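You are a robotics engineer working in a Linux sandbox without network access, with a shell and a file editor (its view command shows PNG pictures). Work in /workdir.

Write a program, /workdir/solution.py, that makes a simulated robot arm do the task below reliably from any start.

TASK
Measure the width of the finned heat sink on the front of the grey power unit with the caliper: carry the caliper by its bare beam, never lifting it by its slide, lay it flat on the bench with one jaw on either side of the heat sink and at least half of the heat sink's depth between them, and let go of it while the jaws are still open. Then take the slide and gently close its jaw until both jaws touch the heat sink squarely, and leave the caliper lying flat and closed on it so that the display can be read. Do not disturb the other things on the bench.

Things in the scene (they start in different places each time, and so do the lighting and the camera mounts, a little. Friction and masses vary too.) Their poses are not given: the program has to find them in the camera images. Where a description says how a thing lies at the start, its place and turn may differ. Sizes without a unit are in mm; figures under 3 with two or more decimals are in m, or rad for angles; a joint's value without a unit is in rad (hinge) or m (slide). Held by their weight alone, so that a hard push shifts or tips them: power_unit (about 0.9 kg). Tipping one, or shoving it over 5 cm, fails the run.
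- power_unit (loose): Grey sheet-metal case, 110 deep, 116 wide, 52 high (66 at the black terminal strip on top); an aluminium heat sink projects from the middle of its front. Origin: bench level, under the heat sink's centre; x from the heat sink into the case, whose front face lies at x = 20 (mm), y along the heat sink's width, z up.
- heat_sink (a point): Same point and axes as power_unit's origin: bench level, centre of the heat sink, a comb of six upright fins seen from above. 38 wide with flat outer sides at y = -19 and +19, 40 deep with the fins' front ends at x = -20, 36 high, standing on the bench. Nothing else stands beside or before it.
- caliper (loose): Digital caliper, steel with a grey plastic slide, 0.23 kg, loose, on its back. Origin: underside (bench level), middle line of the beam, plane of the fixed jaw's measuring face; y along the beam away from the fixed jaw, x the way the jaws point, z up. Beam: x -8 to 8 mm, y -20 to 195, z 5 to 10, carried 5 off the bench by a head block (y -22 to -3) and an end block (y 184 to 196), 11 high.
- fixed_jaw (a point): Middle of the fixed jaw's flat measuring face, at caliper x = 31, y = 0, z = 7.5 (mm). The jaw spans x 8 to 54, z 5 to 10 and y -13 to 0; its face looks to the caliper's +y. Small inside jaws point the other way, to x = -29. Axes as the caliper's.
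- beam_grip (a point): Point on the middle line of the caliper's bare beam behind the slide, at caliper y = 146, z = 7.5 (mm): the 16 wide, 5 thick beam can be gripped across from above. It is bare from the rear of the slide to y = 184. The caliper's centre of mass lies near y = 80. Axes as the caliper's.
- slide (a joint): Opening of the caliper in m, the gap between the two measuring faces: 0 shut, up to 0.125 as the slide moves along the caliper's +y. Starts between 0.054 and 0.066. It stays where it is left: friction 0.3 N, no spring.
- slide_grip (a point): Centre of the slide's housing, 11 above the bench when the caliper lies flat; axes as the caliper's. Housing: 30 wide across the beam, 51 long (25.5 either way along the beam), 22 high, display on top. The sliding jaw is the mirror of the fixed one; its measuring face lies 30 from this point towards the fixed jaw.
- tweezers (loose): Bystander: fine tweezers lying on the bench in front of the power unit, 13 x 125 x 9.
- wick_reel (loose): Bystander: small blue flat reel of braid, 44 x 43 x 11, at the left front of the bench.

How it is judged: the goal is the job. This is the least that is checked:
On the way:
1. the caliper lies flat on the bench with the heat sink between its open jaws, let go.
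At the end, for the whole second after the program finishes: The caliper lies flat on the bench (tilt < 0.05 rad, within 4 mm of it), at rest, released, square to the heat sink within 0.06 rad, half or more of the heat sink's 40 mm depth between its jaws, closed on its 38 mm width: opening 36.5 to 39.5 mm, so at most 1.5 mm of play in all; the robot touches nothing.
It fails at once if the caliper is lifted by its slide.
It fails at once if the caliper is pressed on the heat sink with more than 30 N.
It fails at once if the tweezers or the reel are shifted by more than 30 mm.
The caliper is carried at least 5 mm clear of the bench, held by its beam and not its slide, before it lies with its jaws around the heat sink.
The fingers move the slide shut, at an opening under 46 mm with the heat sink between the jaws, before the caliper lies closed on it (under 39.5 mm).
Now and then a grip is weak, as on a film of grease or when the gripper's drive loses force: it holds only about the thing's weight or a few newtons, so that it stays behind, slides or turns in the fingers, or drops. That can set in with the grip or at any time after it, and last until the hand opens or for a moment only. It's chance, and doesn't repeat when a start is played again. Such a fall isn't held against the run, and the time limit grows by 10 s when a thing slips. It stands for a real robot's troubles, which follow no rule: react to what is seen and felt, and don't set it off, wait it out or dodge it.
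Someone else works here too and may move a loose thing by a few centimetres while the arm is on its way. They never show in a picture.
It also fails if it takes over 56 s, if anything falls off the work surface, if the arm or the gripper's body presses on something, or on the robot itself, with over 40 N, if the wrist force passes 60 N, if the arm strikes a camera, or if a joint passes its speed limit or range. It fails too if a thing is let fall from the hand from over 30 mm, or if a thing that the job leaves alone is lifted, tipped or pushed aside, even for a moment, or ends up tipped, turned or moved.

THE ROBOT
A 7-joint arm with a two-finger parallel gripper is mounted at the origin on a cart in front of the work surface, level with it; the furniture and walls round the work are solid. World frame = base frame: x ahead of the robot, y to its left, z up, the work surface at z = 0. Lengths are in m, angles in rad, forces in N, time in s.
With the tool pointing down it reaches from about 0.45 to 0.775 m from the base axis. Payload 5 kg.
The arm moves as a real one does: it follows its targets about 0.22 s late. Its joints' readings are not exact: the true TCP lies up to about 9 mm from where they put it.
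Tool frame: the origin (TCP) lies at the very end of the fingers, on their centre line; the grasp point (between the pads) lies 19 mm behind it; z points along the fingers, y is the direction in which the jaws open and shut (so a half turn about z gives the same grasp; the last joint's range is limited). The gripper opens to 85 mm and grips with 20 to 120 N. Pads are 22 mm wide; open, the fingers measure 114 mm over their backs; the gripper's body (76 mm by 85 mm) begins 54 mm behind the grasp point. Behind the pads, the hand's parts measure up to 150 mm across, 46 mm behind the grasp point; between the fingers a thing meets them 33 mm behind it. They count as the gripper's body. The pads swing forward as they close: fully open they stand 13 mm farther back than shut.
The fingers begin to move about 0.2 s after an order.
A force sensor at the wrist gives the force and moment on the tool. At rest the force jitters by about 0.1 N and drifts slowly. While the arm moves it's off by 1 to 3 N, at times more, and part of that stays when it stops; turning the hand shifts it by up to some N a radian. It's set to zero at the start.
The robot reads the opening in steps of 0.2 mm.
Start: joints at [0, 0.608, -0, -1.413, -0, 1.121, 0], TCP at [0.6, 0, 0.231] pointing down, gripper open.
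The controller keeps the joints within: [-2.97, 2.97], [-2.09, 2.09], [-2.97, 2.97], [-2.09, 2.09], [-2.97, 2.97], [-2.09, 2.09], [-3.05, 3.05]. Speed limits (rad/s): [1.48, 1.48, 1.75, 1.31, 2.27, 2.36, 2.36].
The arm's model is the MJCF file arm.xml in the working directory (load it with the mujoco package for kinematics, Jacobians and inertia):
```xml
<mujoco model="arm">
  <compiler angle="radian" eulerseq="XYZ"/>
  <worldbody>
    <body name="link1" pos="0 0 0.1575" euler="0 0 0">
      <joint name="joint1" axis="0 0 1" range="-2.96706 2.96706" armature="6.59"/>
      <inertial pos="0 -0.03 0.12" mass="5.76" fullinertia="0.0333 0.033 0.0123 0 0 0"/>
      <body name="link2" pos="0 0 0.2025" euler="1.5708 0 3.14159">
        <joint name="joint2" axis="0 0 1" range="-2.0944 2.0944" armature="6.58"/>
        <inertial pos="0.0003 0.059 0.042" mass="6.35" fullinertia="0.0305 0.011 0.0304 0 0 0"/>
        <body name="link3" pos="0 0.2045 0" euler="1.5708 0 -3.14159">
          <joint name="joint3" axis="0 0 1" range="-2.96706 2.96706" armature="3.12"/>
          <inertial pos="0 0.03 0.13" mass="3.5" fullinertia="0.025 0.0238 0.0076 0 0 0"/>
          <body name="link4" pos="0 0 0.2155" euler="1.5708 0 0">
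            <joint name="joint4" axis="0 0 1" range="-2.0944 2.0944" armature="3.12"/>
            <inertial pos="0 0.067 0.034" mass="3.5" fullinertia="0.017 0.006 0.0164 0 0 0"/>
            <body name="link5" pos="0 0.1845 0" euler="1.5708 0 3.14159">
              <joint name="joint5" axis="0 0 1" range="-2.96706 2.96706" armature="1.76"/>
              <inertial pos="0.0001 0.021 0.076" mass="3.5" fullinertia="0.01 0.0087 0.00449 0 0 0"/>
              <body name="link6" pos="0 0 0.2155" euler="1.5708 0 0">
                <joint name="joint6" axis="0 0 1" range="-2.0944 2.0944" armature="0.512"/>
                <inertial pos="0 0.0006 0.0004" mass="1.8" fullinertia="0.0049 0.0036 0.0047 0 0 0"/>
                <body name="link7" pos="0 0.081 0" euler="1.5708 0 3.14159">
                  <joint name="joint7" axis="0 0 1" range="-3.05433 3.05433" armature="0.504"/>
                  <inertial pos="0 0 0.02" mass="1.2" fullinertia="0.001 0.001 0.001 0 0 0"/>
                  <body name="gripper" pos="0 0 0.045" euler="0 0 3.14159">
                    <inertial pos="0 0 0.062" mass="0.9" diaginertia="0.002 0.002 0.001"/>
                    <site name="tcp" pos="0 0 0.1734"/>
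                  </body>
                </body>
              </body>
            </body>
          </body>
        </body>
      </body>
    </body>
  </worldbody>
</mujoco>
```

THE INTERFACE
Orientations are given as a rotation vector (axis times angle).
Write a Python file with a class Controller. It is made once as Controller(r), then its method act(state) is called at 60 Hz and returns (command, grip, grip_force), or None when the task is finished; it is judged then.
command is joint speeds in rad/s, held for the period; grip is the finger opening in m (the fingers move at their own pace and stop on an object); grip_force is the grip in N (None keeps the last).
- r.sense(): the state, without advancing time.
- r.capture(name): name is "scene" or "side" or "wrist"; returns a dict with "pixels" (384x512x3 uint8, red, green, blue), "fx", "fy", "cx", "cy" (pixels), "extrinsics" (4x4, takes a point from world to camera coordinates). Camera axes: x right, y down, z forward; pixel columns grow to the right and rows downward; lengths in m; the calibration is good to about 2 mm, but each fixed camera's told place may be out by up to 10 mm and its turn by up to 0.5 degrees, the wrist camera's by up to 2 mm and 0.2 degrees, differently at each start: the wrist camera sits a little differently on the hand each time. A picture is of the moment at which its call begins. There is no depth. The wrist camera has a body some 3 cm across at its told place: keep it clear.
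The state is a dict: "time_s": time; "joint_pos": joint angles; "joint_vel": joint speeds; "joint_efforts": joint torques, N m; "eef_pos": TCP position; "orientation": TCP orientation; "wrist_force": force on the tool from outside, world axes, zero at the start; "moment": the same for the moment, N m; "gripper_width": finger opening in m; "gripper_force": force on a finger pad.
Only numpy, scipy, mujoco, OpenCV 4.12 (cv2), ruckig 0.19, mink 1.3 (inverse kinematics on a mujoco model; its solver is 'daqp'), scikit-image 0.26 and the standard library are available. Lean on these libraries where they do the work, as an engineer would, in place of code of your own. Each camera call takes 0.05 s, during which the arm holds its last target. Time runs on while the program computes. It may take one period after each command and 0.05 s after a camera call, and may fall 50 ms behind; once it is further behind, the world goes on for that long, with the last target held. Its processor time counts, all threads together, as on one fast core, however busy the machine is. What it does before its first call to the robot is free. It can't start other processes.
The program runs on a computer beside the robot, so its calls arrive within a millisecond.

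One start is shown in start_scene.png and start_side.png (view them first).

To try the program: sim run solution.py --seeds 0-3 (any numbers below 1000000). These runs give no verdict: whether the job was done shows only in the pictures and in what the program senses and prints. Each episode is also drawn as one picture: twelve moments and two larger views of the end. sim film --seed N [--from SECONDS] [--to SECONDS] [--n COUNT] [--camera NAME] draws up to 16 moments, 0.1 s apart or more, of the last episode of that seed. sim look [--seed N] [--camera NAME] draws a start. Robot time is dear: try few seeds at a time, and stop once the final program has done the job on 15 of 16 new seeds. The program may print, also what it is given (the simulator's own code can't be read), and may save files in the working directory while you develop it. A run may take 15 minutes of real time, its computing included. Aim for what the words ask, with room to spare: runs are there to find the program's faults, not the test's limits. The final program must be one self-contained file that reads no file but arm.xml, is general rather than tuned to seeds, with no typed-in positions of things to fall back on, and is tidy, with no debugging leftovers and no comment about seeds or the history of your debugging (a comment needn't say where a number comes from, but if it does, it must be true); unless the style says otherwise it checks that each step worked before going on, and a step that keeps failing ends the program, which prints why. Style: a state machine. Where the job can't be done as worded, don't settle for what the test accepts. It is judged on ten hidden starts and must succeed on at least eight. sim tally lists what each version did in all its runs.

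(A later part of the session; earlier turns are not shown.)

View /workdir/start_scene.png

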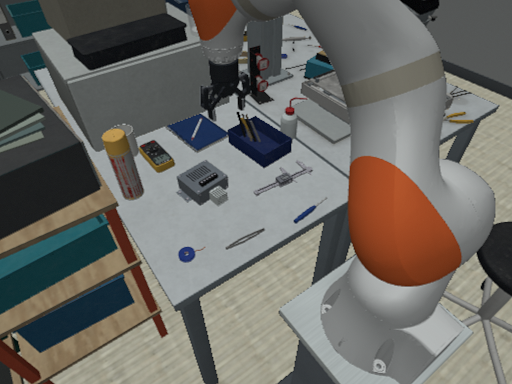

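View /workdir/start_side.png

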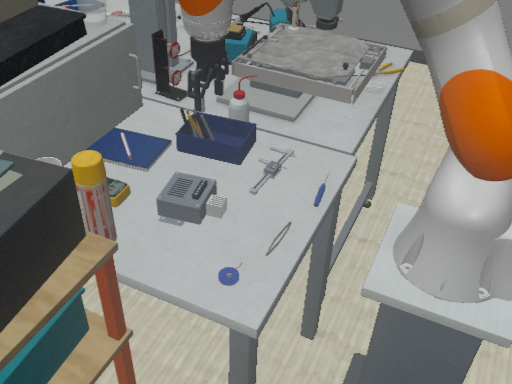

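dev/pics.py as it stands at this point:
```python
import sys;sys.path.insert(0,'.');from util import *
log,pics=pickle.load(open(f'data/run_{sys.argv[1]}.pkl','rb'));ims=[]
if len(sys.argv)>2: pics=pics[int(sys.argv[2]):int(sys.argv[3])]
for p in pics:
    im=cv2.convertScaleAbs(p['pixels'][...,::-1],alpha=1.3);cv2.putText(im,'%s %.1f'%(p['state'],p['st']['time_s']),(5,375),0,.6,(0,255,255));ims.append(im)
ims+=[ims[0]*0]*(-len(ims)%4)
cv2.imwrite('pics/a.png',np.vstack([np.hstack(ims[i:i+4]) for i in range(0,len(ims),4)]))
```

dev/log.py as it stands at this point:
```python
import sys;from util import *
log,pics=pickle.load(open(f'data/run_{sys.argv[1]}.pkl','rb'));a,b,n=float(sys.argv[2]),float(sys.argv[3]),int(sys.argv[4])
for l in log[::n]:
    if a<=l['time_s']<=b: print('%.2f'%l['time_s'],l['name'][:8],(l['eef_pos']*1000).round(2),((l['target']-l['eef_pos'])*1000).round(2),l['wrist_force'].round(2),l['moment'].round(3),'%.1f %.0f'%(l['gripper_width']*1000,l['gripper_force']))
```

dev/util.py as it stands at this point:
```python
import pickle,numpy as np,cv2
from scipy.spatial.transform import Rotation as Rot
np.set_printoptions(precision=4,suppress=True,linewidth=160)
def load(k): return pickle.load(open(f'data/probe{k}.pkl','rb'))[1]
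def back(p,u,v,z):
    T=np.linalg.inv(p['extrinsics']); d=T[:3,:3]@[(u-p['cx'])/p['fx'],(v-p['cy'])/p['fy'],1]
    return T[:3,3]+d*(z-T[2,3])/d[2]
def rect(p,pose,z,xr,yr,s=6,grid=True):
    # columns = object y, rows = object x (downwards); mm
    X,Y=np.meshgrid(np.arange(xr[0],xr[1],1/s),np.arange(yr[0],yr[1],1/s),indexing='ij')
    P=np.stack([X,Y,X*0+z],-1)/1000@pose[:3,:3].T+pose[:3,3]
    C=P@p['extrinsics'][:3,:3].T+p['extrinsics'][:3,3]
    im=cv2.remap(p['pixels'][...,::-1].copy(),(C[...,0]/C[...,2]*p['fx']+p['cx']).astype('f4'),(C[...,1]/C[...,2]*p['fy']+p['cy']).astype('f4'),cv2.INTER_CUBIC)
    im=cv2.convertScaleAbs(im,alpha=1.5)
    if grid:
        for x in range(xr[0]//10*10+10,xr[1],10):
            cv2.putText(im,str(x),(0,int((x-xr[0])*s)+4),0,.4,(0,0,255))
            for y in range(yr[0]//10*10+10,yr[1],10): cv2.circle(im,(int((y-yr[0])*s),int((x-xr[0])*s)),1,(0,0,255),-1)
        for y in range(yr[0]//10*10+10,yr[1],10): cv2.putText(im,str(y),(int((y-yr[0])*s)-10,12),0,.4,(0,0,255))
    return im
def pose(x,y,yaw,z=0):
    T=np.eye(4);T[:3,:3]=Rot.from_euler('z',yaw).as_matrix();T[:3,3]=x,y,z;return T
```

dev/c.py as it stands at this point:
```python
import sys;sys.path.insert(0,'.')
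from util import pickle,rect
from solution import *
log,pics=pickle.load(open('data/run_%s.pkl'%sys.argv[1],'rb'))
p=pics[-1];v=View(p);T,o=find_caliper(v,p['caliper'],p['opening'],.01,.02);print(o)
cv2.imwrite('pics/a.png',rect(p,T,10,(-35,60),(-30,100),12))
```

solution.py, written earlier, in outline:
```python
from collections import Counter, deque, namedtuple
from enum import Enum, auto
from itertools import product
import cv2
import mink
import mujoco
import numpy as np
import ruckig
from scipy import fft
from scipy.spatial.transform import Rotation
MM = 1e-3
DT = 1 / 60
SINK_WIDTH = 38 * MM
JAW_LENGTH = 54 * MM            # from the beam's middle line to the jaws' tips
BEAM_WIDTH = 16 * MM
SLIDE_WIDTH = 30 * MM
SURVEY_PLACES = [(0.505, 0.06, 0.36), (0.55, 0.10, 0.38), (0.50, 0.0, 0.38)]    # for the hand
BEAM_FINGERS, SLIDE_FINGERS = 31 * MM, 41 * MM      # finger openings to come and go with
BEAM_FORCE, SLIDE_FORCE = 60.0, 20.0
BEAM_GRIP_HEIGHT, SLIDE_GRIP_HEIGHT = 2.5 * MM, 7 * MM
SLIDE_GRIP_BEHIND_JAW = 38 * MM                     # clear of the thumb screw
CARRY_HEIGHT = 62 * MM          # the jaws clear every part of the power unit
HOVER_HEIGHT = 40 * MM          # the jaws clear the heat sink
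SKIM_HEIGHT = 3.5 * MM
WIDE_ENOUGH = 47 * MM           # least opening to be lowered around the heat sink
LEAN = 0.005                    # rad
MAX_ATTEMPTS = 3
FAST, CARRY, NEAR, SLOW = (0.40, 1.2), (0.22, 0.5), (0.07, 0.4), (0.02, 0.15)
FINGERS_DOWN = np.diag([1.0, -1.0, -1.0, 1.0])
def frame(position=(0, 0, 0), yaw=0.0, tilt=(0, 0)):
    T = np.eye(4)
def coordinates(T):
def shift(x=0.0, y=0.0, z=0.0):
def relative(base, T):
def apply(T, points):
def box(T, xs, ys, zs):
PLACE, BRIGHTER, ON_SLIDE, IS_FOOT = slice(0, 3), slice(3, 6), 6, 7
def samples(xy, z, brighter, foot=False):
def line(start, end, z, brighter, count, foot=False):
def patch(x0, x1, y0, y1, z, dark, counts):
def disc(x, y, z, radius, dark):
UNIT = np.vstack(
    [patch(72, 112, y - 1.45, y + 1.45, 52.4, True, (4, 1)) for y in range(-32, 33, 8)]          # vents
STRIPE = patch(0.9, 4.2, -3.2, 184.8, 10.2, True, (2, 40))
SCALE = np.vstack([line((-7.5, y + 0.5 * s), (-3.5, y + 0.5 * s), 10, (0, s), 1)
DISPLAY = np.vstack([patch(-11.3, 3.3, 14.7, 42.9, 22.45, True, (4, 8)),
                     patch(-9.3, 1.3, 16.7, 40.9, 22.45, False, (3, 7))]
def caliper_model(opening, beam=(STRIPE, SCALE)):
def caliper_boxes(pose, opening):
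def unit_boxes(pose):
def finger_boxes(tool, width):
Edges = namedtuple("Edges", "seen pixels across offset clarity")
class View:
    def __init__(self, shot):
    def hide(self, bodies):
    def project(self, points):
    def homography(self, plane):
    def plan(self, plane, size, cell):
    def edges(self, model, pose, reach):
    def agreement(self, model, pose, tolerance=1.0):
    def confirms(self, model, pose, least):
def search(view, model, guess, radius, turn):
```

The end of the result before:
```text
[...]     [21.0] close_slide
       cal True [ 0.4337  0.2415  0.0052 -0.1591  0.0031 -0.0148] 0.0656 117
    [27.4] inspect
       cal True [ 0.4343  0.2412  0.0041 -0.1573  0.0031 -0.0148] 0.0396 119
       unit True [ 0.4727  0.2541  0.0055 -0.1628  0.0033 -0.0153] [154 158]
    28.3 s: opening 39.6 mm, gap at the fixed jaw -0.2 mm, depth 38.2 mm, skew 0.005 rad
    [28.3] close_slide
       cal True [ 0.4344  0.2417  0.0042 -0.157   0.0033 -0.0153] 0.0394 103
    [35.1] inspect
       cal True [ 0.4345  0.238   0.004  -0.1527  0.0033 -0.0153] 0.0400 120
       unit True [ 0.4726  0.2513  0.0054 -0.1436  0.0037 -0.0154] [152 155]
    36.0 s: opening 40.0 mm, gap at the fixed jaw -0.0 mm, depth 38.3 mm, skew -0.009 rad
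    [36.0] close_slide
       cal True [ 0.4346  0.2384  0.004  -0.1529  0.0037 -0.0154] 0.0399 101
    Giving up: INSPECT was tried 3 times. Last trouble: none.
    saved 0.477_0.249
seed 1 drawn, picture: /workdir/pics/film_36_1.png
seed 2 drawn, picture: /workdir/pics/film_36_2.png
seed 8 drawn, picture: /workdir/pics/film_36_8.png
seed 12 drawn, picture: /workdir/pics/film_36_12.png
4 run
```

```bash
cd /workdir; python dev/pics.py 0.477_0.249 5 17; cp pics/a.png pics/b.png; python dev/pics.py 0.458_0.105 4 12;  python dev/log.py 0.458_0.105 10.8 13.7 5
```

View /workdir/pics/b.png

View /workdir/pics/a.png

View /workdir/pics/film_36_12.png

```text
10.87 carry [416.28 136.    69.46] [-0.34  0.96  0.03] [-0.13  0.92 -2.35] [0.12  0.019 0.012] 13.7 59
11.10 lower [415.92 136.85  69.45] [0.01 0.14 0.04] [-0.06  0.81 -2.08] [0.106 0.015 0.01 ] 13.7 59
11.18 lower [415.9  136.92  69.46] [-0.13  1.11 -0.12] [-0.2   0.74 -1.93] [0.11  0.016 0.014] 13.7 59
11.27 lower [415.86 137.09  69.43] [-0.69  4.93 -0.73] [ 0.18  1.02 -1.87] [0.092 0.002 0.007] 13.7 59
11.35 lower [415.72 138.16  69.27] [-1.68 11.32 -1.75] [ 0.21 -0.34 -2.2 ] [0.068 0.004 0.009] 13.7 59
11.43 lower [415.27 141.18  68.77] [-2.85 19.16 -2.97] [-0.33  0.37 -1.79] [ 0.056  0.001 -0.001] 13.7 59
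11.52 lower [414.48 146.89  67.88] [-4.01 26.41 -4.13] [ 1.35 -0.61 -2.1 ] [ 0.035 -0.     0.007] 13.7 59
11.60 lower [413.28 155.49  66.54] [-4.74 30.6  -4.81] [ 0.67  0.6  -0.97] [0.06  0.016 0.004] 13.7 59
11.68 lower [411.76 166.22  64.84] [-4.77 30.22 -4.75] [ 0.21  0.33 -1.89] [0.097 0.019 0.009] 13.7 59
11.77 lower [410.09 177.61  63.05] [-4.14 25.75 -4.05] [-0.04  1.3  -1.28] [0.128 0.018 0.002] 13.7 59
11.85 lower [408.51 188.    61.42] [-3.08 18.81 -2.96] [ 0.    1.32 -0.86] [0.031 0.01  0.002] 13.9 49
11.93 lower [407.15 196.22  60.09] [-0.08  0.54 -0.06] [ 0.5   1.85 -1.71] [-0.001  0.008  0.001] 13.3 61
12.02 lower [406.5  199.93  59.52] [ 1.42 -8.34  1.31] [-0.4   3.21 -2.63] [0.322 0.067 0.009] 13.3 60
12.10 lower [406.87 197.52  59.86] [ 1.05 -5.93  0.97] [ 0.25  1.48 -2.4 ] [0.119 0.036 0.012] 13.3 61
12.18 lower [407.38 194.75  60.29] [ 0.54 -3.17  0.55] [-0.16  0.7  -1.85] [0.074 0.017 0.001] 13.3 61
12.27 lower [407.64 193.16  60.55] [ 0.28 -1.57  0.29] [ 0.04  0.57 -1.75] [0.091 0.017 0.011] 13.3 61
12.40 set_down [407.8  192.05  60.71] [ 0.12 -0.46 -0.19] [ 0.19  0.56 -1.96] [0.093 0.015 0.006] 13.3 61
12.48 set_down [407.89 191.81  60.74] [ 0.02 -0.16 -2.33] [ 0.13  0.73 -1.65] [ 0.092  0.021 -0.003] 13.3 61
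12.57 set_down [407.91 191.7   60.29] [-0.02  0.06 -6.52] [ 0.    0.78 -1.75] [0.089 0.022 0.005] 13.3 61
12.65 set_down [407.91 191.73  58.6 ] [ -0.05   0.19 -10.6 ] [-0.5   0.81 -1.36] [0.104 0.018 0.006] 13.3 61
12.73 set_down [407.92 191.79  55.32] [ -0.08   0.28 -13.15] [ 0.02  0.85 -1.55] [0.113 0.003 0.009] 13.3 61
12.82 set_down [407.94 191.89  50.86] [ -0.13   0.33 -14.52] [0.01 0.61 2.83] [-0.25  -0.107  0.002] 13.3 62
12.90 set_down [408.02 192.03  45.76] [ -0.19   0.26 -11.74] [0.83 0.24 7.16] [-0.672 -0.24  -0.021] 13.3 62
12.98 set_down [408.09 192.19  40.59] [-0.07 -0.16  5.17] [-0.73  0.93  5.27] [-0.609 -0.203  0.019] 13.3 62
13.07 set_down [407.94 192.17  39.59] [ 0.07 -0.14  6.17] [0.75 0.81 6.59] [-0.552 -0.341  0.047] 13.3 62
13.15 set_down [408.07 192.14  41.95] [-0.05 -0.11  3.81] [0.68 0.36 5.67] [-0.505 -0.229  0.013] 13.3 62
13.23 set_down [408.12 192.08  43.79] [-0.1  -0.05  1.97] [-0.05 -0.01  2.82] [-0.389 -0.14  -0.001] 13.3 62
13.32 set_down [408.1  192.06  44.82] [-0.08 -0.03  0.94] [0.15 0.68 2.06] [-0.308 -0.125 -0.002] 13.3 62
13.40 set_down [408.07 192.04  45.32] [-0.05 -0.    0.44] [-0.06  0.14  1.51] [-0.254 -0.111  0.005] 13.3 62
13.48 set_down [408.07 191.99  45.56] [-0.05  0.04  0.2 ] [-0.04  0.02  1.42] [-0.243 -0.104  0.   ] 13.3 62
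13.57 set_down [408.04 192.03  45.66] [-0.02  0.    0.1 ] [-0.14  0.71 -0.13] [0.014 0.011 0.007] 21.7 0
13.65 sight_ca [408.02 192.02  45.71] [-0.    0.01  0.14] [-0.14  0.81  0.02] [0.004 0.004 0.016] 30.8 0
```

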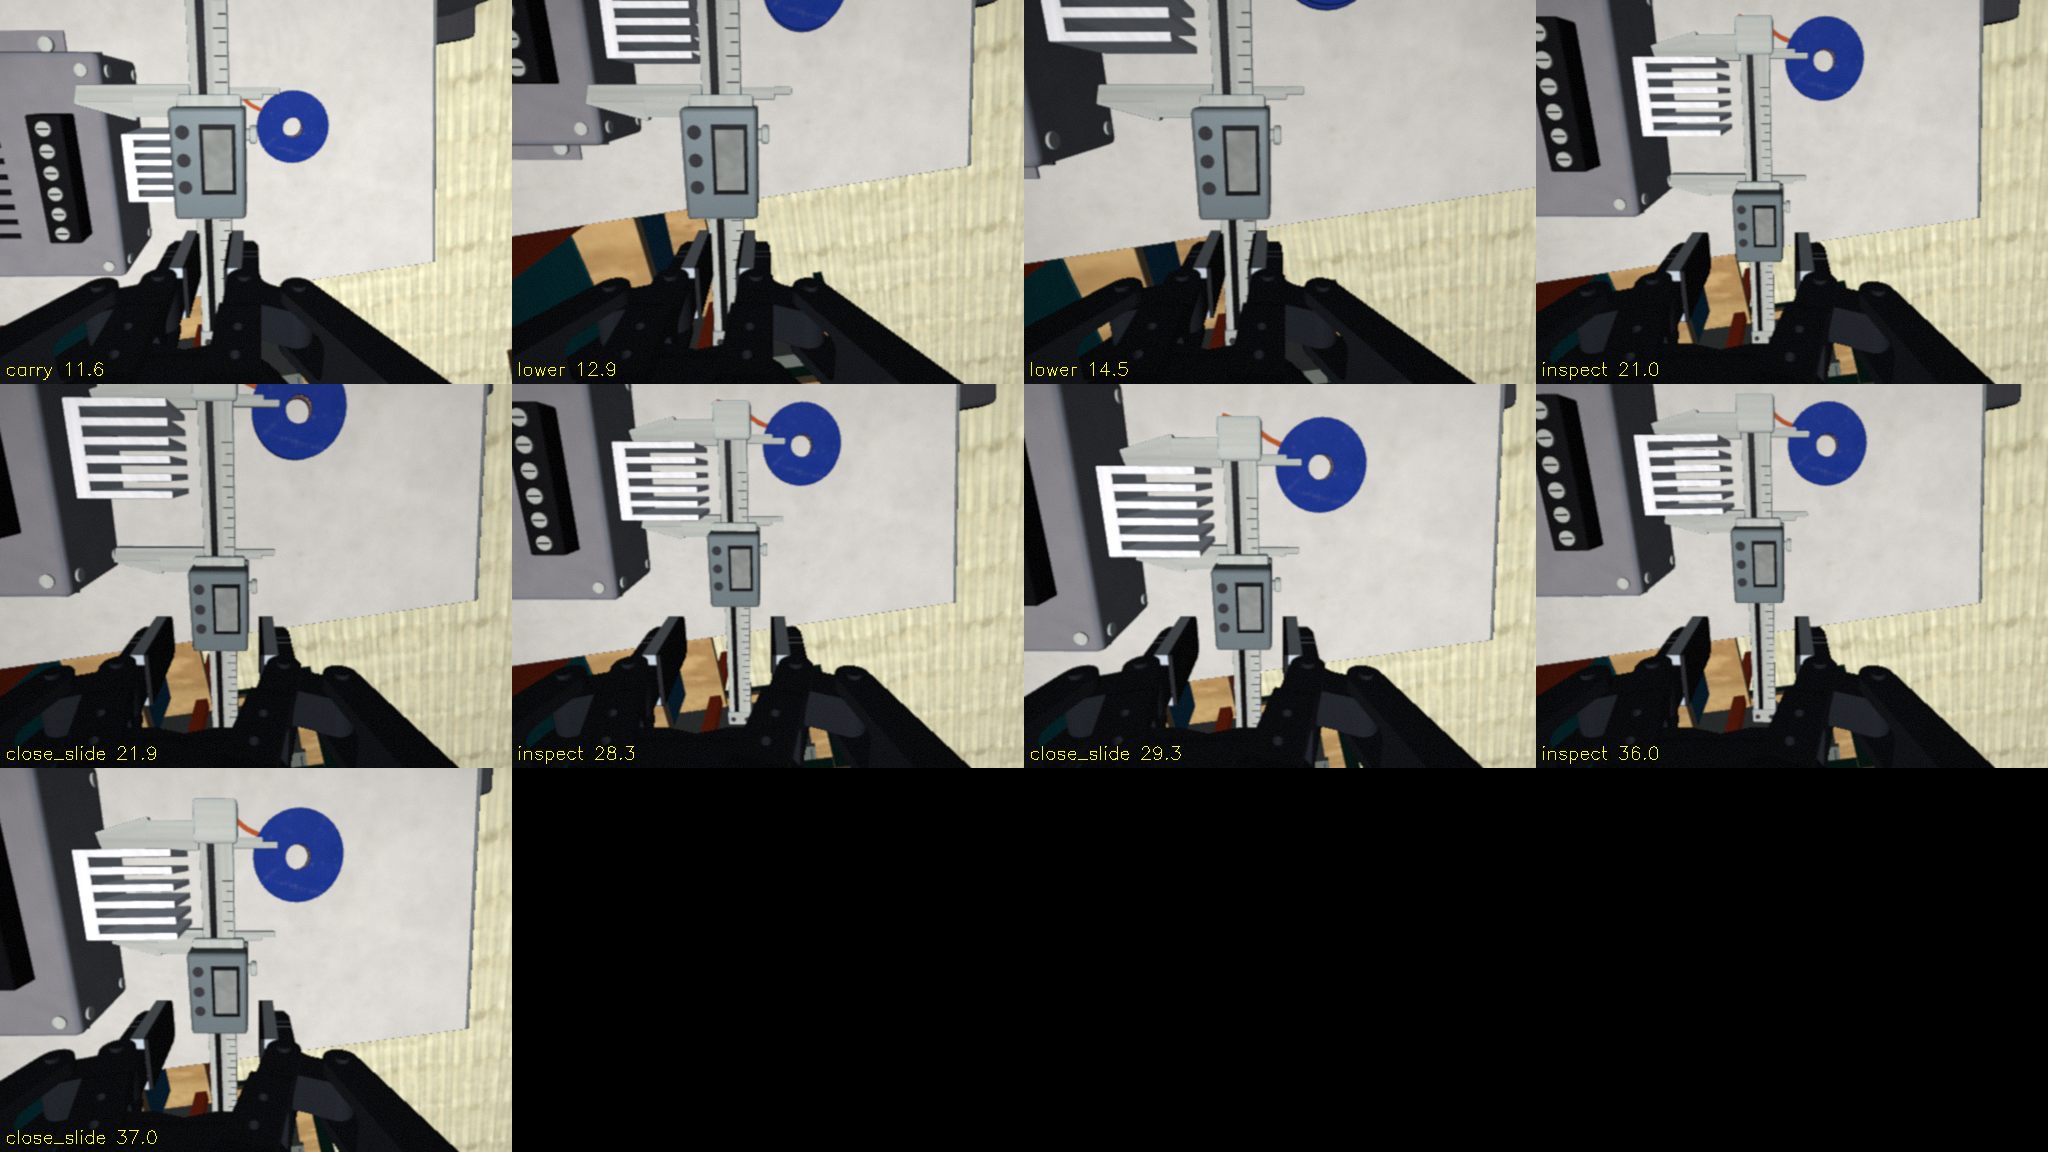

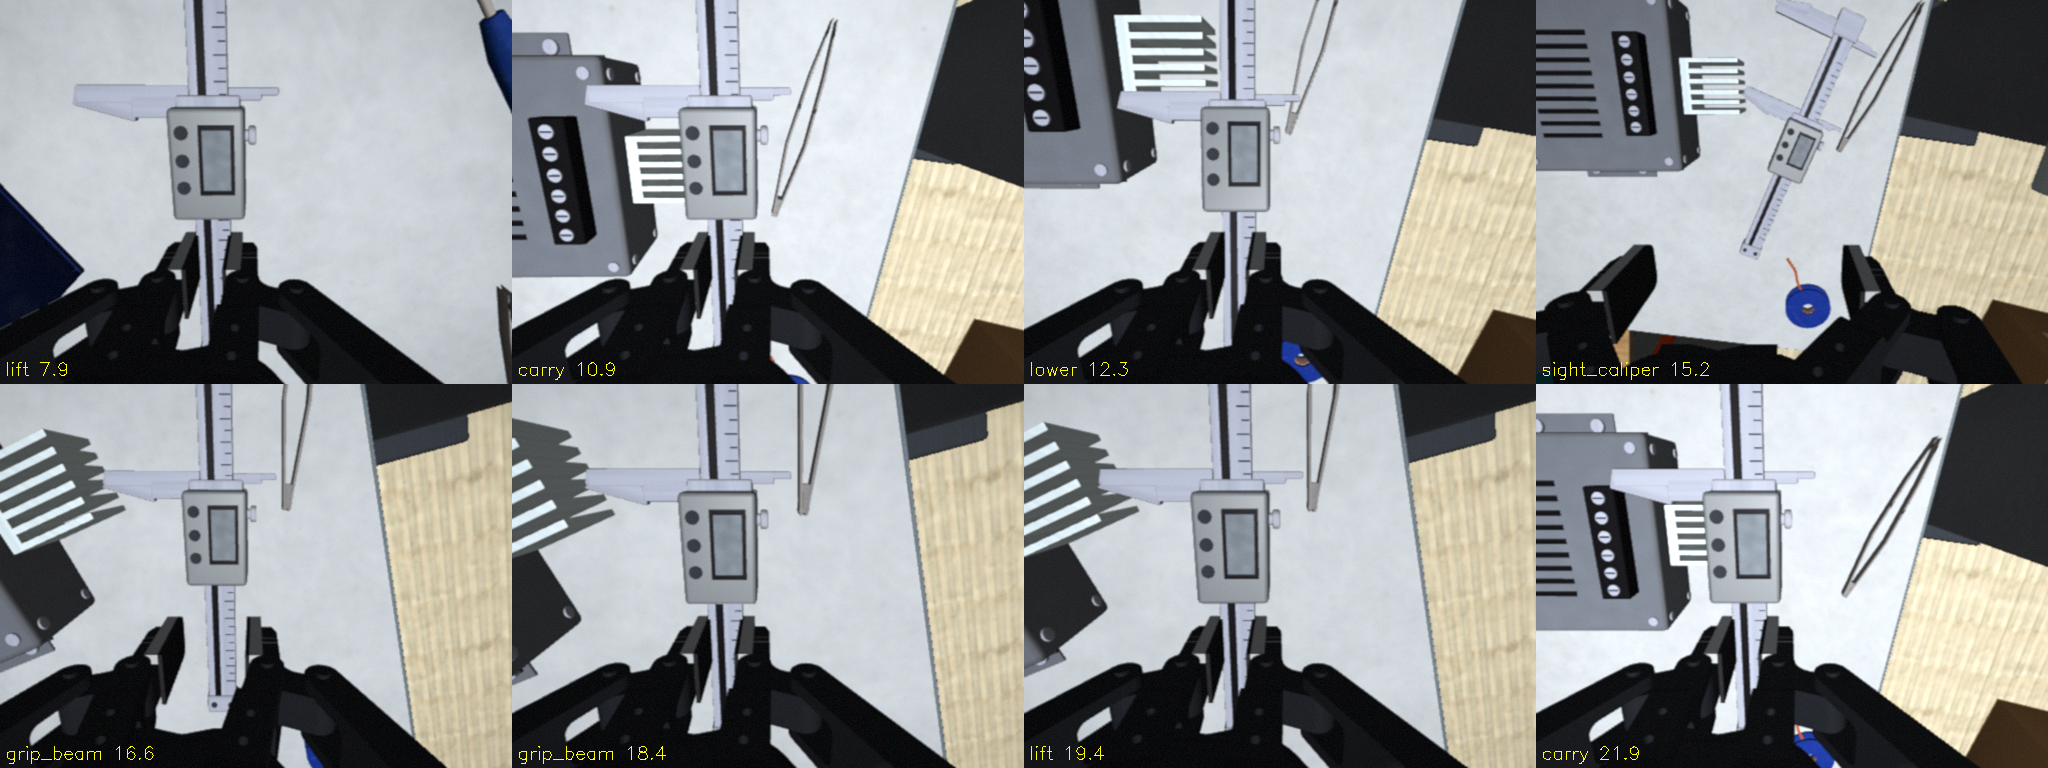

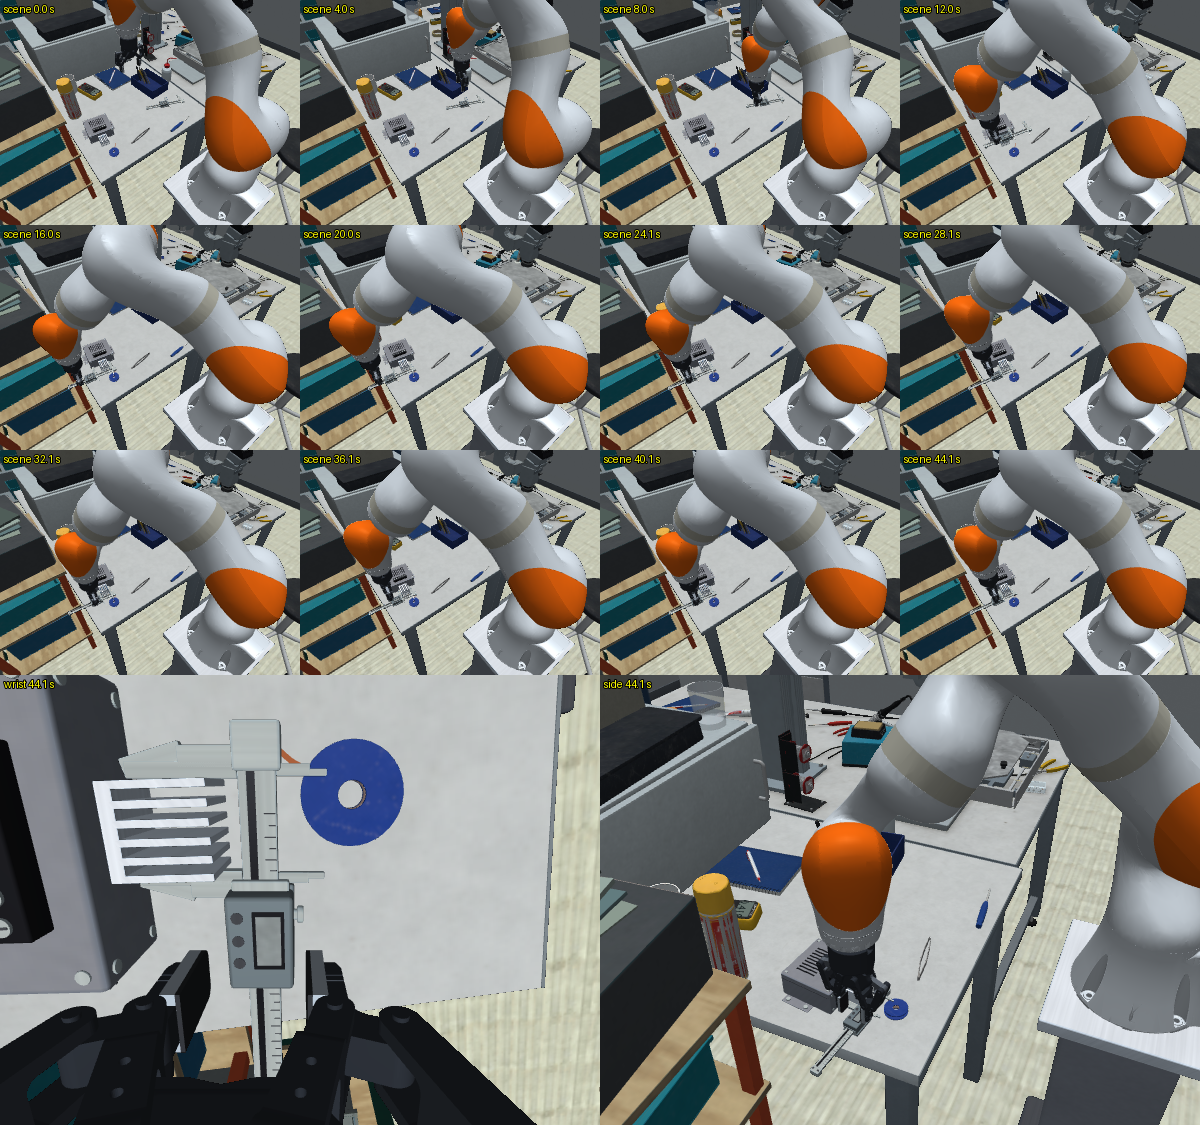

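```bash
cd /workdir; cat > dev/c.py <<'E'
import sys;sys.path.insert(0,'.')
from util import pickle,rect
from solution import *
np.set_printoptions(precision=4,suppress=True,linewidth=160)
for tag in sys.argv[1:]:
  log,pics=pickle.load(open('data/run_%s.pkl'%tag,'rb'))
  for p in pics:
    if p['state'] in('inspect','close_slide'):
        v=View(p);T,o=find_caliper(v,p['caliper'],p['opening'],.01,.02,ANY_OPENING,.1);print(p['state'],coordinates(relative(p['unit'],T)),o)
E
python dev/c.py 0.557_0.173 0.477_0.249;  python dev/log.py 0.477_0.249 16.5 19.3 6;  python dev/log.py 0.477_0.249 22.8 27 8;python dev/log.py 0.477_0.249 30 34.4 8
```

```text
inspect [-0.0409 -0.019  -0.0005 -0.0008  0.0026  0.0024] 0.06086933639720745
close_slide [-0.0415 -0.0189 -0.0001  0.0023  0.004   0.0012] 0.060793423077966785
close_slide [-0.0418 -0.0188 -0.0001  0.0024  0.0036  0.0026] 0.06078435566917814
close_slide [-0.0417 -0.0188 -0.0001  0.0015  0.0041  0.0022] 0.06077257043068979
close_slide [-0.0417 -0.0188 -0.0004  0.0017  0.0059  0.008 ] 0.060933260021882894
16.54 seat [456.25 381.21  12.24] [0.11 0.53 0.06] [-0.11  0.12 -1.2 ] [-0.091  0.06   0.012] 13.7 59
16.64 seat [456.27 381.41  12.23] [0.13 0.53 0.07] [-0.16  0.14 -1.22] [-0.098  0.056  0.014] 13.7 59
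16.74 seat [456.3  381.64  12.24] [0.13 0.5  0.06] [-0.11 -0.14 -1.34] [-0.098  0.06   0.007] 13.7 59
16.84 seat [456.34 381.81  12.25] [0.06 0.25 0.03] [-0.12 -0.97 -1.22] [-0.292  0.053  0.01 ] 13.7 59
16.94 seat [456.35 381.84  12.22] [-0.01 -0.03  0.03] [-0.09 -1.27 -1.16] [-0.376  0.049 -0.005] 13.7 59
17.04 seat [456.37 381.8   12.21] [-0.03  0.01  0.04] [ 0.1  -0.61 -1.12] [-0.194  0.004  0.022] 13.7 59
17.14 seat [456.35 381.78  12.22] [-0.01  0.03  0.03] [ 0.09 -0.39 -1.3 ] [-0.124 -0.018  0.028] 13.7 59
17.24 seat [456.34 381.78  12.21] [ 0.    0.03 -0.04] [ 0.12 -0.02 -1.24] [-0.098 -0.016  0.027] 13.7 59
17.34 seat [456.35 381.76  12.19] [-0.    0.06 -0.39] [ 0.1   0.04 -1.26] [-0.07  -0.016  0.037] 13.7 59
17.44 seat [456.33 381.75  12.05] [ 0.03  0.06 -0.65] [ 0.09 -0.06 -1.09] [-0.084 -0.015  0.016] 13.7 59
17.54 seat [456.32 381.76  11.75] [ 0.04  0.06 -0.76] [ 0.19  0.   -1.07] [-0.093 -0.004  0.02 ] 13.7 59
17.64 seat [456.34 381.77  11.42] [ 0.03  0.05 -0.82] [ 0.05 -0.04 -0.96] [-0.109  0.006  0.012] 13.7 59
17.74 seat [456.36 381.76  11.05] [ 0.01  0.06 -0.85] [-0.06 -0.33 -0.98] [-0.147  0.012  0.014] 13.7 59
17.84 seat [456.36 381.74  10.66] [ 0.01  0.08 -0.87] [-0.21 -0.24 -0.86] [-0.176  0.002  0.018] 13.7 59
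17.94 seat [456.35 381.75  10.26] [ 0.03  0.07 -0.86] [ 0.06 -0.14 -0.29] [-0.215  0.01   0.02 ] 13.7 59
18.04 seat [456.37 381.74   9.88] [ 0.02  0.08 -0.88] [-0.   -0.2  -0.33] [-0.251  0.014  0.017] 13.7 59
18.14 seat [456.37 381.73   9.48] [ 0.02  0.1  -0.88] [ 0.22 -0.53 -0.26] [-0.274  0.004  0.004] 13.7 59
18.24 seat [456.37 381.75   9.08] [ 0.03  0.07 -0.88] [ 0.21 -0.14 -0.04] [-0.318  0.015  0.013] 13.7 59
18.34 seat [456.38 381.71   8.67] [ 0.03  0.12 -0.87] [ 0.15 -0.29  0.12] [-0.352  0.021  0.013] 13.7 59
18.44 seat [456.39 381.71   8.28] [ 0.02  0.11 -0.88] [ 0.25 -0.44  0.34] [-0.387  0.024  0.003] 13.7 59
18.54 seat [456.41 381.71   7.9 ] [ 0.01  0.11 -0.9 ] [ 0.11 -0.64  0.39] [-0.43   0.031  0.01 ] 13.7 59
18.64 seat [456.41 381.71   7.53] [ 0.   -0.01  0.1 ] [-0.24 -1.35  3.93] [-0.551  0.141 -0.002] 13.7 59
18.74 seat [456.45 381.69   7.45] [-0.04  0.01  0.18] [-0.5  -1.16  5.34] [-0.539  0.239 -0.019] 13.7 59
18.84 seat [456.44 381.66   7.55] [-0.03  0.04  0.07] [-0.37 -0.72  3.69] [-0.464  0.208  0.006] 13.7 59
18.94 seat [456.44 381.64   7.62] [-0.03  0.06  0.01] [-0.15 -0.44  2.76] [-0.398  0.174  0.011] 13.7 59
19.04 seat [456.41 381.64   7.63] [ 0.01  0.06 -0.01] [-0.05 -0.2   2.1 ] [-0.358  0.143  0.011] 13.7 59
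19.14 seat [456.43 381.66   7.66] [-0.01  0.04 -0.03] [-0.19 -0.28  2.15] [-0.352  0.145  0.012] 13.7 59
19.24 seat [456.43 381.69   7.63] [-0.02  0.01 -0.  ] [-0.06  0.3   0.3 ] [-0.007  0.004  0.008] 27.0 0
22.82 close_sl [450.61 343.81  13.57] [ 0.01  0.02 -0.78] [-0.12  0.15 -0.06] [-0.004  0.01   0.002] 41.0 0
22.96 close_sl [450.62 343.79  13.01] [-0.    0.03 -0.23] [-0.21  0.33  0.2 ] [-0.008 -0.006  0.001] 41.0 0
23.09 close_sl [450.61 343.83  12.85] [ 0.   -0.01 -0.07] [-0.24  0.28  0.36] [-0.003 -0.009 -0.009] 41.0 0
23.23 close_sl [450.64 343.83  12.84] [-0.02 -0.   -0.06] [-0.24 -0.04  7.93] [-0.269  0.195 -0.041] 29.4 24
23.36 close_sl [450.67 343.82  12.89] [-0.05 -0.   -0.1 ] [-0.78 -0.61  4.41] [-0.18   0.101 -0.023] 29.4 23
23.49 close_sl [450.68 343.81  12.88] [-0.07  0.01 -0.1 ] [-0.79 -0.75  4.41] [-0.192  0.107 -0.03 ] 29.4 23
23.62 close_sl [450.72 343.79  12.89] [-0.11  0.   -0.11] [-0.32 -1.08  4.38] [-0.27   0.065 -0.027] 29.4 23
23.76 close_sl [450.71 343.77  12.89] [-0.1   0.01 -0.1 ] [-0.03 -0.79  4.16] [-0.268  0.018 -0.035] 29.4 23
23.89 close_sl [450.71 343.77  12.89] [-0.1   0.01 -0.1 ] [-0.08 -0.48  3.95] [-0.248  0.015 -0.032] 29.4 23
24.02 close_sl [450.73 343.78  12.89] [-0.12 -0.   -0.11] [ 0.04 -0.34  3.84] [-0.258  0.01  -0.026] 29.4 23
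24.16 close_sl [450.72 343.78  12.89] [-0.25 -0.89 -0.11] [ 0.01 -0.22  3.64] [-0.199  0.009 -0.029] 29.4 23
24.29 close_sl [450.64 343.44  12.9 ] [-0.58 -3.07 -0.13] [0.19 1.42 3.06] [ 0.11   0.028 -0.005] 29.4 23
24.43 close_sl [450.36 341.83  12.88] [-0.73 -4.13 -0.13] [-0.12  1.45  3.3 ] [ 0.1    0.035 -0.006] 29.4 23
24.56 close_sl [450.01 339.52  12.88] [-0.8  -4.48 -0.14] [-0.07  1.58  3.67] [ 0.069  0.064 -0.002] 29.4 23
24.69 close_sl [449.55 336.93  12.83] [-0.77 -4.56 -0.11] [0.34 0.71 3.59] [ 0.01   0.091 -0.016] 29.4 23
24.82 close_sl [449.14 334.31  12.83] [-0.79 -4.61 -0.13] [-0.3   1.49  3.22] [-0.019  0.098 -0.021] 29.4 23
24.96 close_sl [448.73 331.65  12.83] [-0.8  -4.61 -0.13] [-0.06  1.75  3.02] [-0.061  0.126  0.001] 29.4 23
25.09 close_sl [448.29 329.    12.81] [-0.8  -4.63 -0.13] [-0.59  1.    4.29] [-0.09   0.113 -0.005] 29.4 23
25.23 close_sl [447.89 326.31  12.81] [-0.82 -4.61 -0.15] [-0.24  1.69  3.89] [-0.113  0.132 -0.021] 29.4 23
25.36 close_sl [447.46 323.65  12.8 ] [-0.82 -4.6  -0.16] [0.33 0.69 4.46] [-0.143  0.138 -0.014] 29.4 23
25.49 close_sl [447.04 321.03  12.8 ] [-0.66 -3.6  -0.16] [-0.49  0.78  5.5 ] [-0.115  0.153 -0.017] 29.4 23
25.62 close_sl [446.74 318.91  12.82] [-0.38 -1.59 -0.18] [0.35 1.32 6.2 ] [-0.135  0.11  -0.002] 29.4 24
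25.76 close_sl [446.59 317.93  12.81] [-0.23 -0.61 -0.17] [-0.01  1.3   5.58] [-0.077  0.091 -0.01 ] 29.4 24
25.89 close_sl [446.52 317.62  12.81] [-0.15 -0.3  -0.17] [-0.16  1.75  5.71] [-0.082  0.092  0.006] 29.4 24
26.02 close_sl [446.51 317.56  12.81] [-0.14 -0.24 -0.17] [0.15 2.38 5.27] [0.067 0.08  0.014] 29.4 24
26.16 close_sl [446.52 317.57  12.82] [-0.09 -0.21 -0.09] [0.26 2.65 5.38] [0.119 0.068 0.015] 29.4 24
26.29 close_sl [446.5  317.57  12.84] [ 0.02  0.   -0.02] [0.17 2.34 4.05] [0.058 0.107 0.017] 29.4 23
26.43 close_sl [446.5  317.64  12.87] [ 0.01 -0.07 -0.04] [-0.31  1.79  2.84] [-0.029  0.207  0.007] 29.4 23
26.56 close_sl [446.52 317.63  12.89] [-0.   -0.06 -0.06] [-0.22  1.42  2.54] [-0.107  0.21   0.017] 29.4 23
26.69 close_sl [446.51 317.63  12.88] [ 0.   -0.05 -0.06] [-0.3   1.32  2.55] [-0.13   0.213  0.01 ] 29.4 23
26.82 close_sl [446.52 317.58  12.83] [-0.   -0.    0.19] [-0.18  0.44  0.14] [-0.027  0.001  0.009] 41.0 0
26.96 close_sl [446.5  317.57  12.99] [0.02 0.   4.86] [-0.09  0.42 -0.1 ] [-0.016  0.005  0.006] 41.0 0
30.04 close_sl [446.9  318.08  14.67] [ 0.08  0.09 -3.07] [ 0.23  0.63 -0.53] [0.002 0.004 0.002] 41.0 0
30.18 close_sl [446.93 318.14  12.56] [ 0.04  0.04 -0.96] [-0.29  0.72 -0.08] [-0.006  0.002  0.017] 41.0 0
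30.31 close_sl [446.99 318.16  11.89] [-0.01  0.01 -0.29] [-0.17  0.27 -0.12] [0.    0.006 0.007] 41.0 0
30.44 close_sl [446.98 318.19  11.71] [-0.01 -0.02 -0.11] [-0.19  0.1   0.12] [0.004 0.007 0.001] 41.0 0
30.57 close_sl [446.98 318.16  11.62] [-0.    0.01 -0.02] [-3.81  1.56  4.3 ] [ 0.386  1.273 -0.057] 30.2 3
30.71 close_sl [447.06 318.19  11.73] [-0.08 -0.02 -0.12] [-0.52 -0.5   5.18] [-0.172  0.099 -0.013] 29.4 23
30.84 close_sl [447.06 318.18  11.73] [-0.08 -0.02 -0.13] [-0.46 -0.49  5.3 ] [-0.173  0.112 -0.015] 29.4 23
30.98 close_sl [447.09 318.15  11.72] [-0.11 -0.01 -0.12] [-0.33 -0.81  5.21] [-0.25   0.082 -0.021] 29.4 23
31.11 close_sl [447.09 318.14  11.72] [-0.12 -0.   -0.12] [ 0.03 -0.74  5.15] [-0.29   0.013 -0.017] 29.4 23
31.24 close_sl [447.08 318.14  11.71] [-0.11 -0.   -0.11] [ 0.16 -0.49  4.92] [-0.252  0.014 -0.028] 29.4 23
31.38 close_sl [447.09 318.14  11.72] [-0.12 -0.01 -0.12] [ 0.18 -0.46  4.85] [-0.246  0.015 -0.03 ] 29.4 23
31.51 close_sl [447.1  318.12  11.73] [-0.18 -0.31 -0.12] [ 0.22 -0.36  4.63] [-0.245  0.017 -0.026] 29.4 23
31.64 close_sl [447.1  318.08  11.74] [-0.25 -0.7  -0.14] [0.48 1.45 3.81] [ 0.117  0.008 -0.025] 29.4 23
31.77 close_sl [447.03 317.91  11.74] [-0.17 -0.53 -0.14] [0.29 3.02 3.03] [0.43  0.033 0.022] 29.4 22
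31.91 close_sl [447.   317.75  11.75] [-0.15 -0.37 -0.15] [0.2  3.53 3.36] [0.463 0.057 0.036] 29.4 22
32.04 close_sl [446.98 317.71  11.75] [-0.13 -0.33 -0.15] [0.32 3.57 3.27] [0.469 0.052 0.049] 29.4 22
32.17 close_sl [446.98 317.71  11.75] [-0.13 -0.37 -0.15] [0.23 3.76 3.28] [0.492 0.048 0.051] 29.4 22
32.31 close_sl [446.98 317.66  11.75] [-0.16 -0.52 -0.15] [0.16 3.56 3.3 ] [0.449 0.065 0.054] 29.4 22
32.44 close_sl [446.95 317.56  11.75] [-0.17 -0.62 -0.15] [0.17 3.75 3.15] [0.48  0.066 0.065] 29.4 22
32.58 close_sl [446.92 317.4   11.75] [-0.16 -0.66 -0.15] [0.17 3.98 2.93] [0.505 0.079 0.083] 29.4 22
32.71 close_sl [446.87 317.19  11.74] [-0.15 -0.65 -0.14] [0.04 3.96 3.07] [0.524 0.101 0.093] 29.4 22
32.84 close_sl [446.85 317.03  11.75] [-0.16 -0.69 -0.16] [-0.05  3.97  3.23] [0.534 0.101 0.102] 29.4 22
32.98 close_sl [446.81 316.82  11.74] [-0.15 -0.68 -0.14] [-0.09  4.13  2.93] [0.541 0.125 0.102] 29.4 22
33.11 close_sl [446.78 316.64  11.74] [-0.16 -0.7  -0.15] [-0.06  3.94  3.01] [0.561 0.116 0.118] 29.4 22
33.24 close_sl [446.74 316.43  11.73] [-0.15 -0.69 -0.14] [-0.17  4.06  2.94] [0.561 0.121 0.108] 29.4 22
33.38 close_sl [446.71 316.24  11.74] [-0.14 -0.7  -0.15] [-0.1   4.1   2.85] [0.556 0.127 0.117] 29.4 22
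33.51 close_sl [446.67 316.05  11.74] [-0.14 -0.71 -0.15] [0.02 4.09 2.99] [0.557 0.12  0.12 ] 29.4 22
33.64 close_sl [446.64 315.82  11.73] [-0.14 -0.68 -0.14] [-0.07  4.27  2.59] [0.565 0.121 0.131] 29.4 22
33.77 close_sl [446.62 315.63  11.73] [-0.15 -0.69 -0.15] [0.1  3.99 2.94] [0.561 0.128 0.129] 29.4 22
33.91 close_sl [446.59 315.43  11.73] [-0.12 -0.52 -0.14] [-0.12  4.    2.93] [0.566 0.117 0.124] 29.4 22
34.04 close_sl [446.56 315.31  11.73] [-0.1  -0.41 -0.14] [-0.08  4.09  2.88] [0.569 0.107 0.125] 29.4 22
34.17 close_sl [446.57 315.28  11.74] [-0.11 -0.37 -0.15] [-0.03  4.17  2.81] [0.588 0.109 0.123] 29.4 22
34.31 close_sl [446.57 315.27  11.74] [-0.11 -0.36 -0.15] [0.1  4.37 3.  ] [0.585 0.122 0.122] 29.4 22
Traceback (most recent call last):
  File "/workdir/dev/c.py", line 9, in <module>
    v=View(p);T,o=find_caliper(v,p['caliper'],p['opening'],.01,.02,ANY_OPENING,.1);print(p['state'],coordinates(relative(p['unit'],T)),o)
              ^^^
TypeError: cannot unpack non-iterable NoneType object
```

```bash
cd /workdir; python dev/c.py 0.584_0.159 0.477_0.249;  python dev/log.py 0.477_0.249 13.6 16.5 6; python - <<'E'
import sys;sys.path[:0]=['.','dev']
from util import pickle,rect
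from solution import *
log,pics=pickle.load(open('data/run_0.477_0.249.pkl','rb'))
p=pics[13-1];v=View(p);print(p['state']);T,o=find_caliper(v,p['caliper'],p['opening'],.01,.02,None,.1)
cv2.imwrite('pics/a.png',rect(p,T,10,(-60,60),(-30,100),9)//2)
E
```

View /workdir/pics/a.png

```text
inspect [-0.0409 -0.0192 -0.0014  0.0017  0.0072  0.0058] 0.05793670317904611
close_slide [-0.0416 -0.0189 -0.0005  0.0024  0.0044  0.0017] 0.05770800608008335
inspect [-0.0415 -0.019  -0.001   0.0018  0.005   0.0058] 0.03850339495311302
inspect [-0.0362 -0.0194  0.0037 -0.0002 -0.0333  0.0086] 0.06534269204827296
close_slide [-0.0371 -0.0191  0.0042 -0.0006 -0.0341  0.0063] 0.06510776186807421
inspect [-0.0365 -0.0192  0.0037  0.0004 -0.0447  0.0039] 0.03866189952209514
close_slide [-0.0363 -0.0192  0.0032  0.0013 -0.0396  0.0042] 0.03873881882989927
inspect [-0.0356 -0.0227  0.0041  0.0048 -0.0465  0.0032] 0.03910111763179044
close_slide [-0.0364 -0.0191  0.0038 -0.0141 -0.0439  0.0086] 0.039134919170501915
13.69 lower [453.95 367.85  35.61] [  0.07   0.18 -15.52] [-0.91 -0.48 -1.99] [ 0.136 -0.023  0.002] 13.7 59
13.79 lower [453.97 367.92  28.7 ] [  0.07   0.18 -14.23] [-0.65 -0.39 -2.15] [ 0.142 -0.01   0.006] 13.7 59
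13.89 lower [453.97 367.99  22.09] [ 0.08  0.14 -9.74] [-0.29  0.13 -1.8 ] [ 0.145 -0.017 -0.002] 13.7 59
13.99 lower [453.96 368.02  17.05] [ 0.09  0.1  -4.83] [ 0.04  0.37 -3.11] [ 0.14  -0.018  0.002] 13.7 59
14.09 lower [453.96 368.04  14.27] [ 0.09  0.08 -2.04] [ 0.43  0.5  -1.91] [0.082 0.002 0.012] 13.7 59
14.19 lower [453.99 368.05  13.03] [-0.01  0.02  0.15] [ 0.14  0.22 -1.65] [0.016 0.018 0.005] 13.7 59
14.29 lower [453.99 368.05  12.67] [-0.01  0.02  0.51] [ 0.13  0.29 -1.58] [0.02  0.023 0.011] 13.7 59
14.39 lower [453.98 368.02  12.87] [-0.    0.05  0.32] [-0.13  0.16 -1.63] [-0.016  0.05   0.004] 13.7 59
14.49 lower [453.94 368.03  13.  ] [0.04 0.04 0.18] [-0.22  0.12 -1.6 ] [0.004 0.039 0.012] 13.7 59
14.64 seat [453.95 368.03  13.1 ] [0.06 0.24 0.06] [-0.    0.33 -1.52] [0.007 0.037 0.006] 13.7 59
14.74 seat [453.94 368.07  13.11] [ 0.3   1.46 -0.03] [-0.07  0.05 -1.44] [-0.036  0.039  0.015] 13.7 59
14.84 seat [454.02 368.47  13.07] [ 0.56  3.01 -0.14] [-0.14 -0.09 -1.34] [-0.043  0.057  0.01 ] 13.7 59
14.94 seat [454.22 369.57  12.99] [ 0.72  3.92 -0.2 ] [ 0.02 -0.49 -1.67] [-0.034  0.04   0.015] 13.7 59
15.04 seat [454.51 371.2   12.89] [ 0.77  4.29 -0.25] [-0.18 -0.34 -1.8 ] [-0.049  0.044  0.011] 13.7 59
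15.14 seat [454.84 373.01  12.76] [ 0.8   4.47 -0.27] [-0.52  0.23 -1.52] [-0.05   0.045  0.006] 13.7 59
15.24 seat [455.16 374.94  12.61] [ 0.8   4.38 -0.26] [-0.19  0.04 -1.7 ] [-0.063  0.046  0.01 ] 13.7 59
15.34 seat [455.51 376.89  12.48] [ 0.6   3.26 -0.18] [-0.2   0.12 -1.72] [-0.073  0.058  0.011] 13.7 59
15.44 seat [455.78 378.5   12.37] [ 0.34  1.7  -0.07] [ 0.08  0.58 -1.73] [-0.073  0.062  0.024] 13.7 59
15.54 seat [455.94 379.44  12.29] [ 0.17  0.77 -0.  ] [ 0.02  0.11 -1.27] [-0.083  0.058  0.01 ] 13.7 59
15.64 seat [456.01 379.85  12.27] [0.1  0.35 0.03] [-0.2  -0.08 -1.14] [-0.092  0.052  0.014] 13.7 59
15.74 seat [456.05 380.01  12.25] [0.06 0.19 0.05] [-0.32  0.06 -1.23] [-0.096  0.055  0.01 ] 13.7 59
15.84 seat [456.06 380.09  12.24] [0.08 0.25 0.05] [-0.36 -0.04 -1.24] [-0.099  0.062  0.014] 13.7 59
15.94 seat [456.06 380.14  12.23] [0.1  0.4  0.07] [-0.13 -0.13 -1.28] [-0.101  0.055  0.012] 13.7 59
16.04 seat [456.08 380.28  12.25] [0.12 0.46 0.05] [-0.19 -0.03 -1.23] [-0.091  0.052  0.016] 13.7 59
16.14 seat [456.13 380.45  12.24] [0.1  0.49 0.05] [-0.24 -0.17 -1.28] [-0.096  0.045  0.01 ] 13.7 59
16.24 seat [456.14 380.65  12.25] [0.13 0.48 0.05] [-0.23  0.02 -1.17] [-0.1    0.049  0.01 ] 13.7 59
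16.34 seat [456.18 380.82  12.25] [0.12 0.51 0.05] [-0.05  0.11 -1.05] [-0.083  0.062  0.016] 13.7 59
16.44 seat [456.21 381.04  12.26] [0.12 0.5  0.04] [-0.1  -0.08 -1.27] [-0.094  0.063  0.008] 13.7 59
inspect
```

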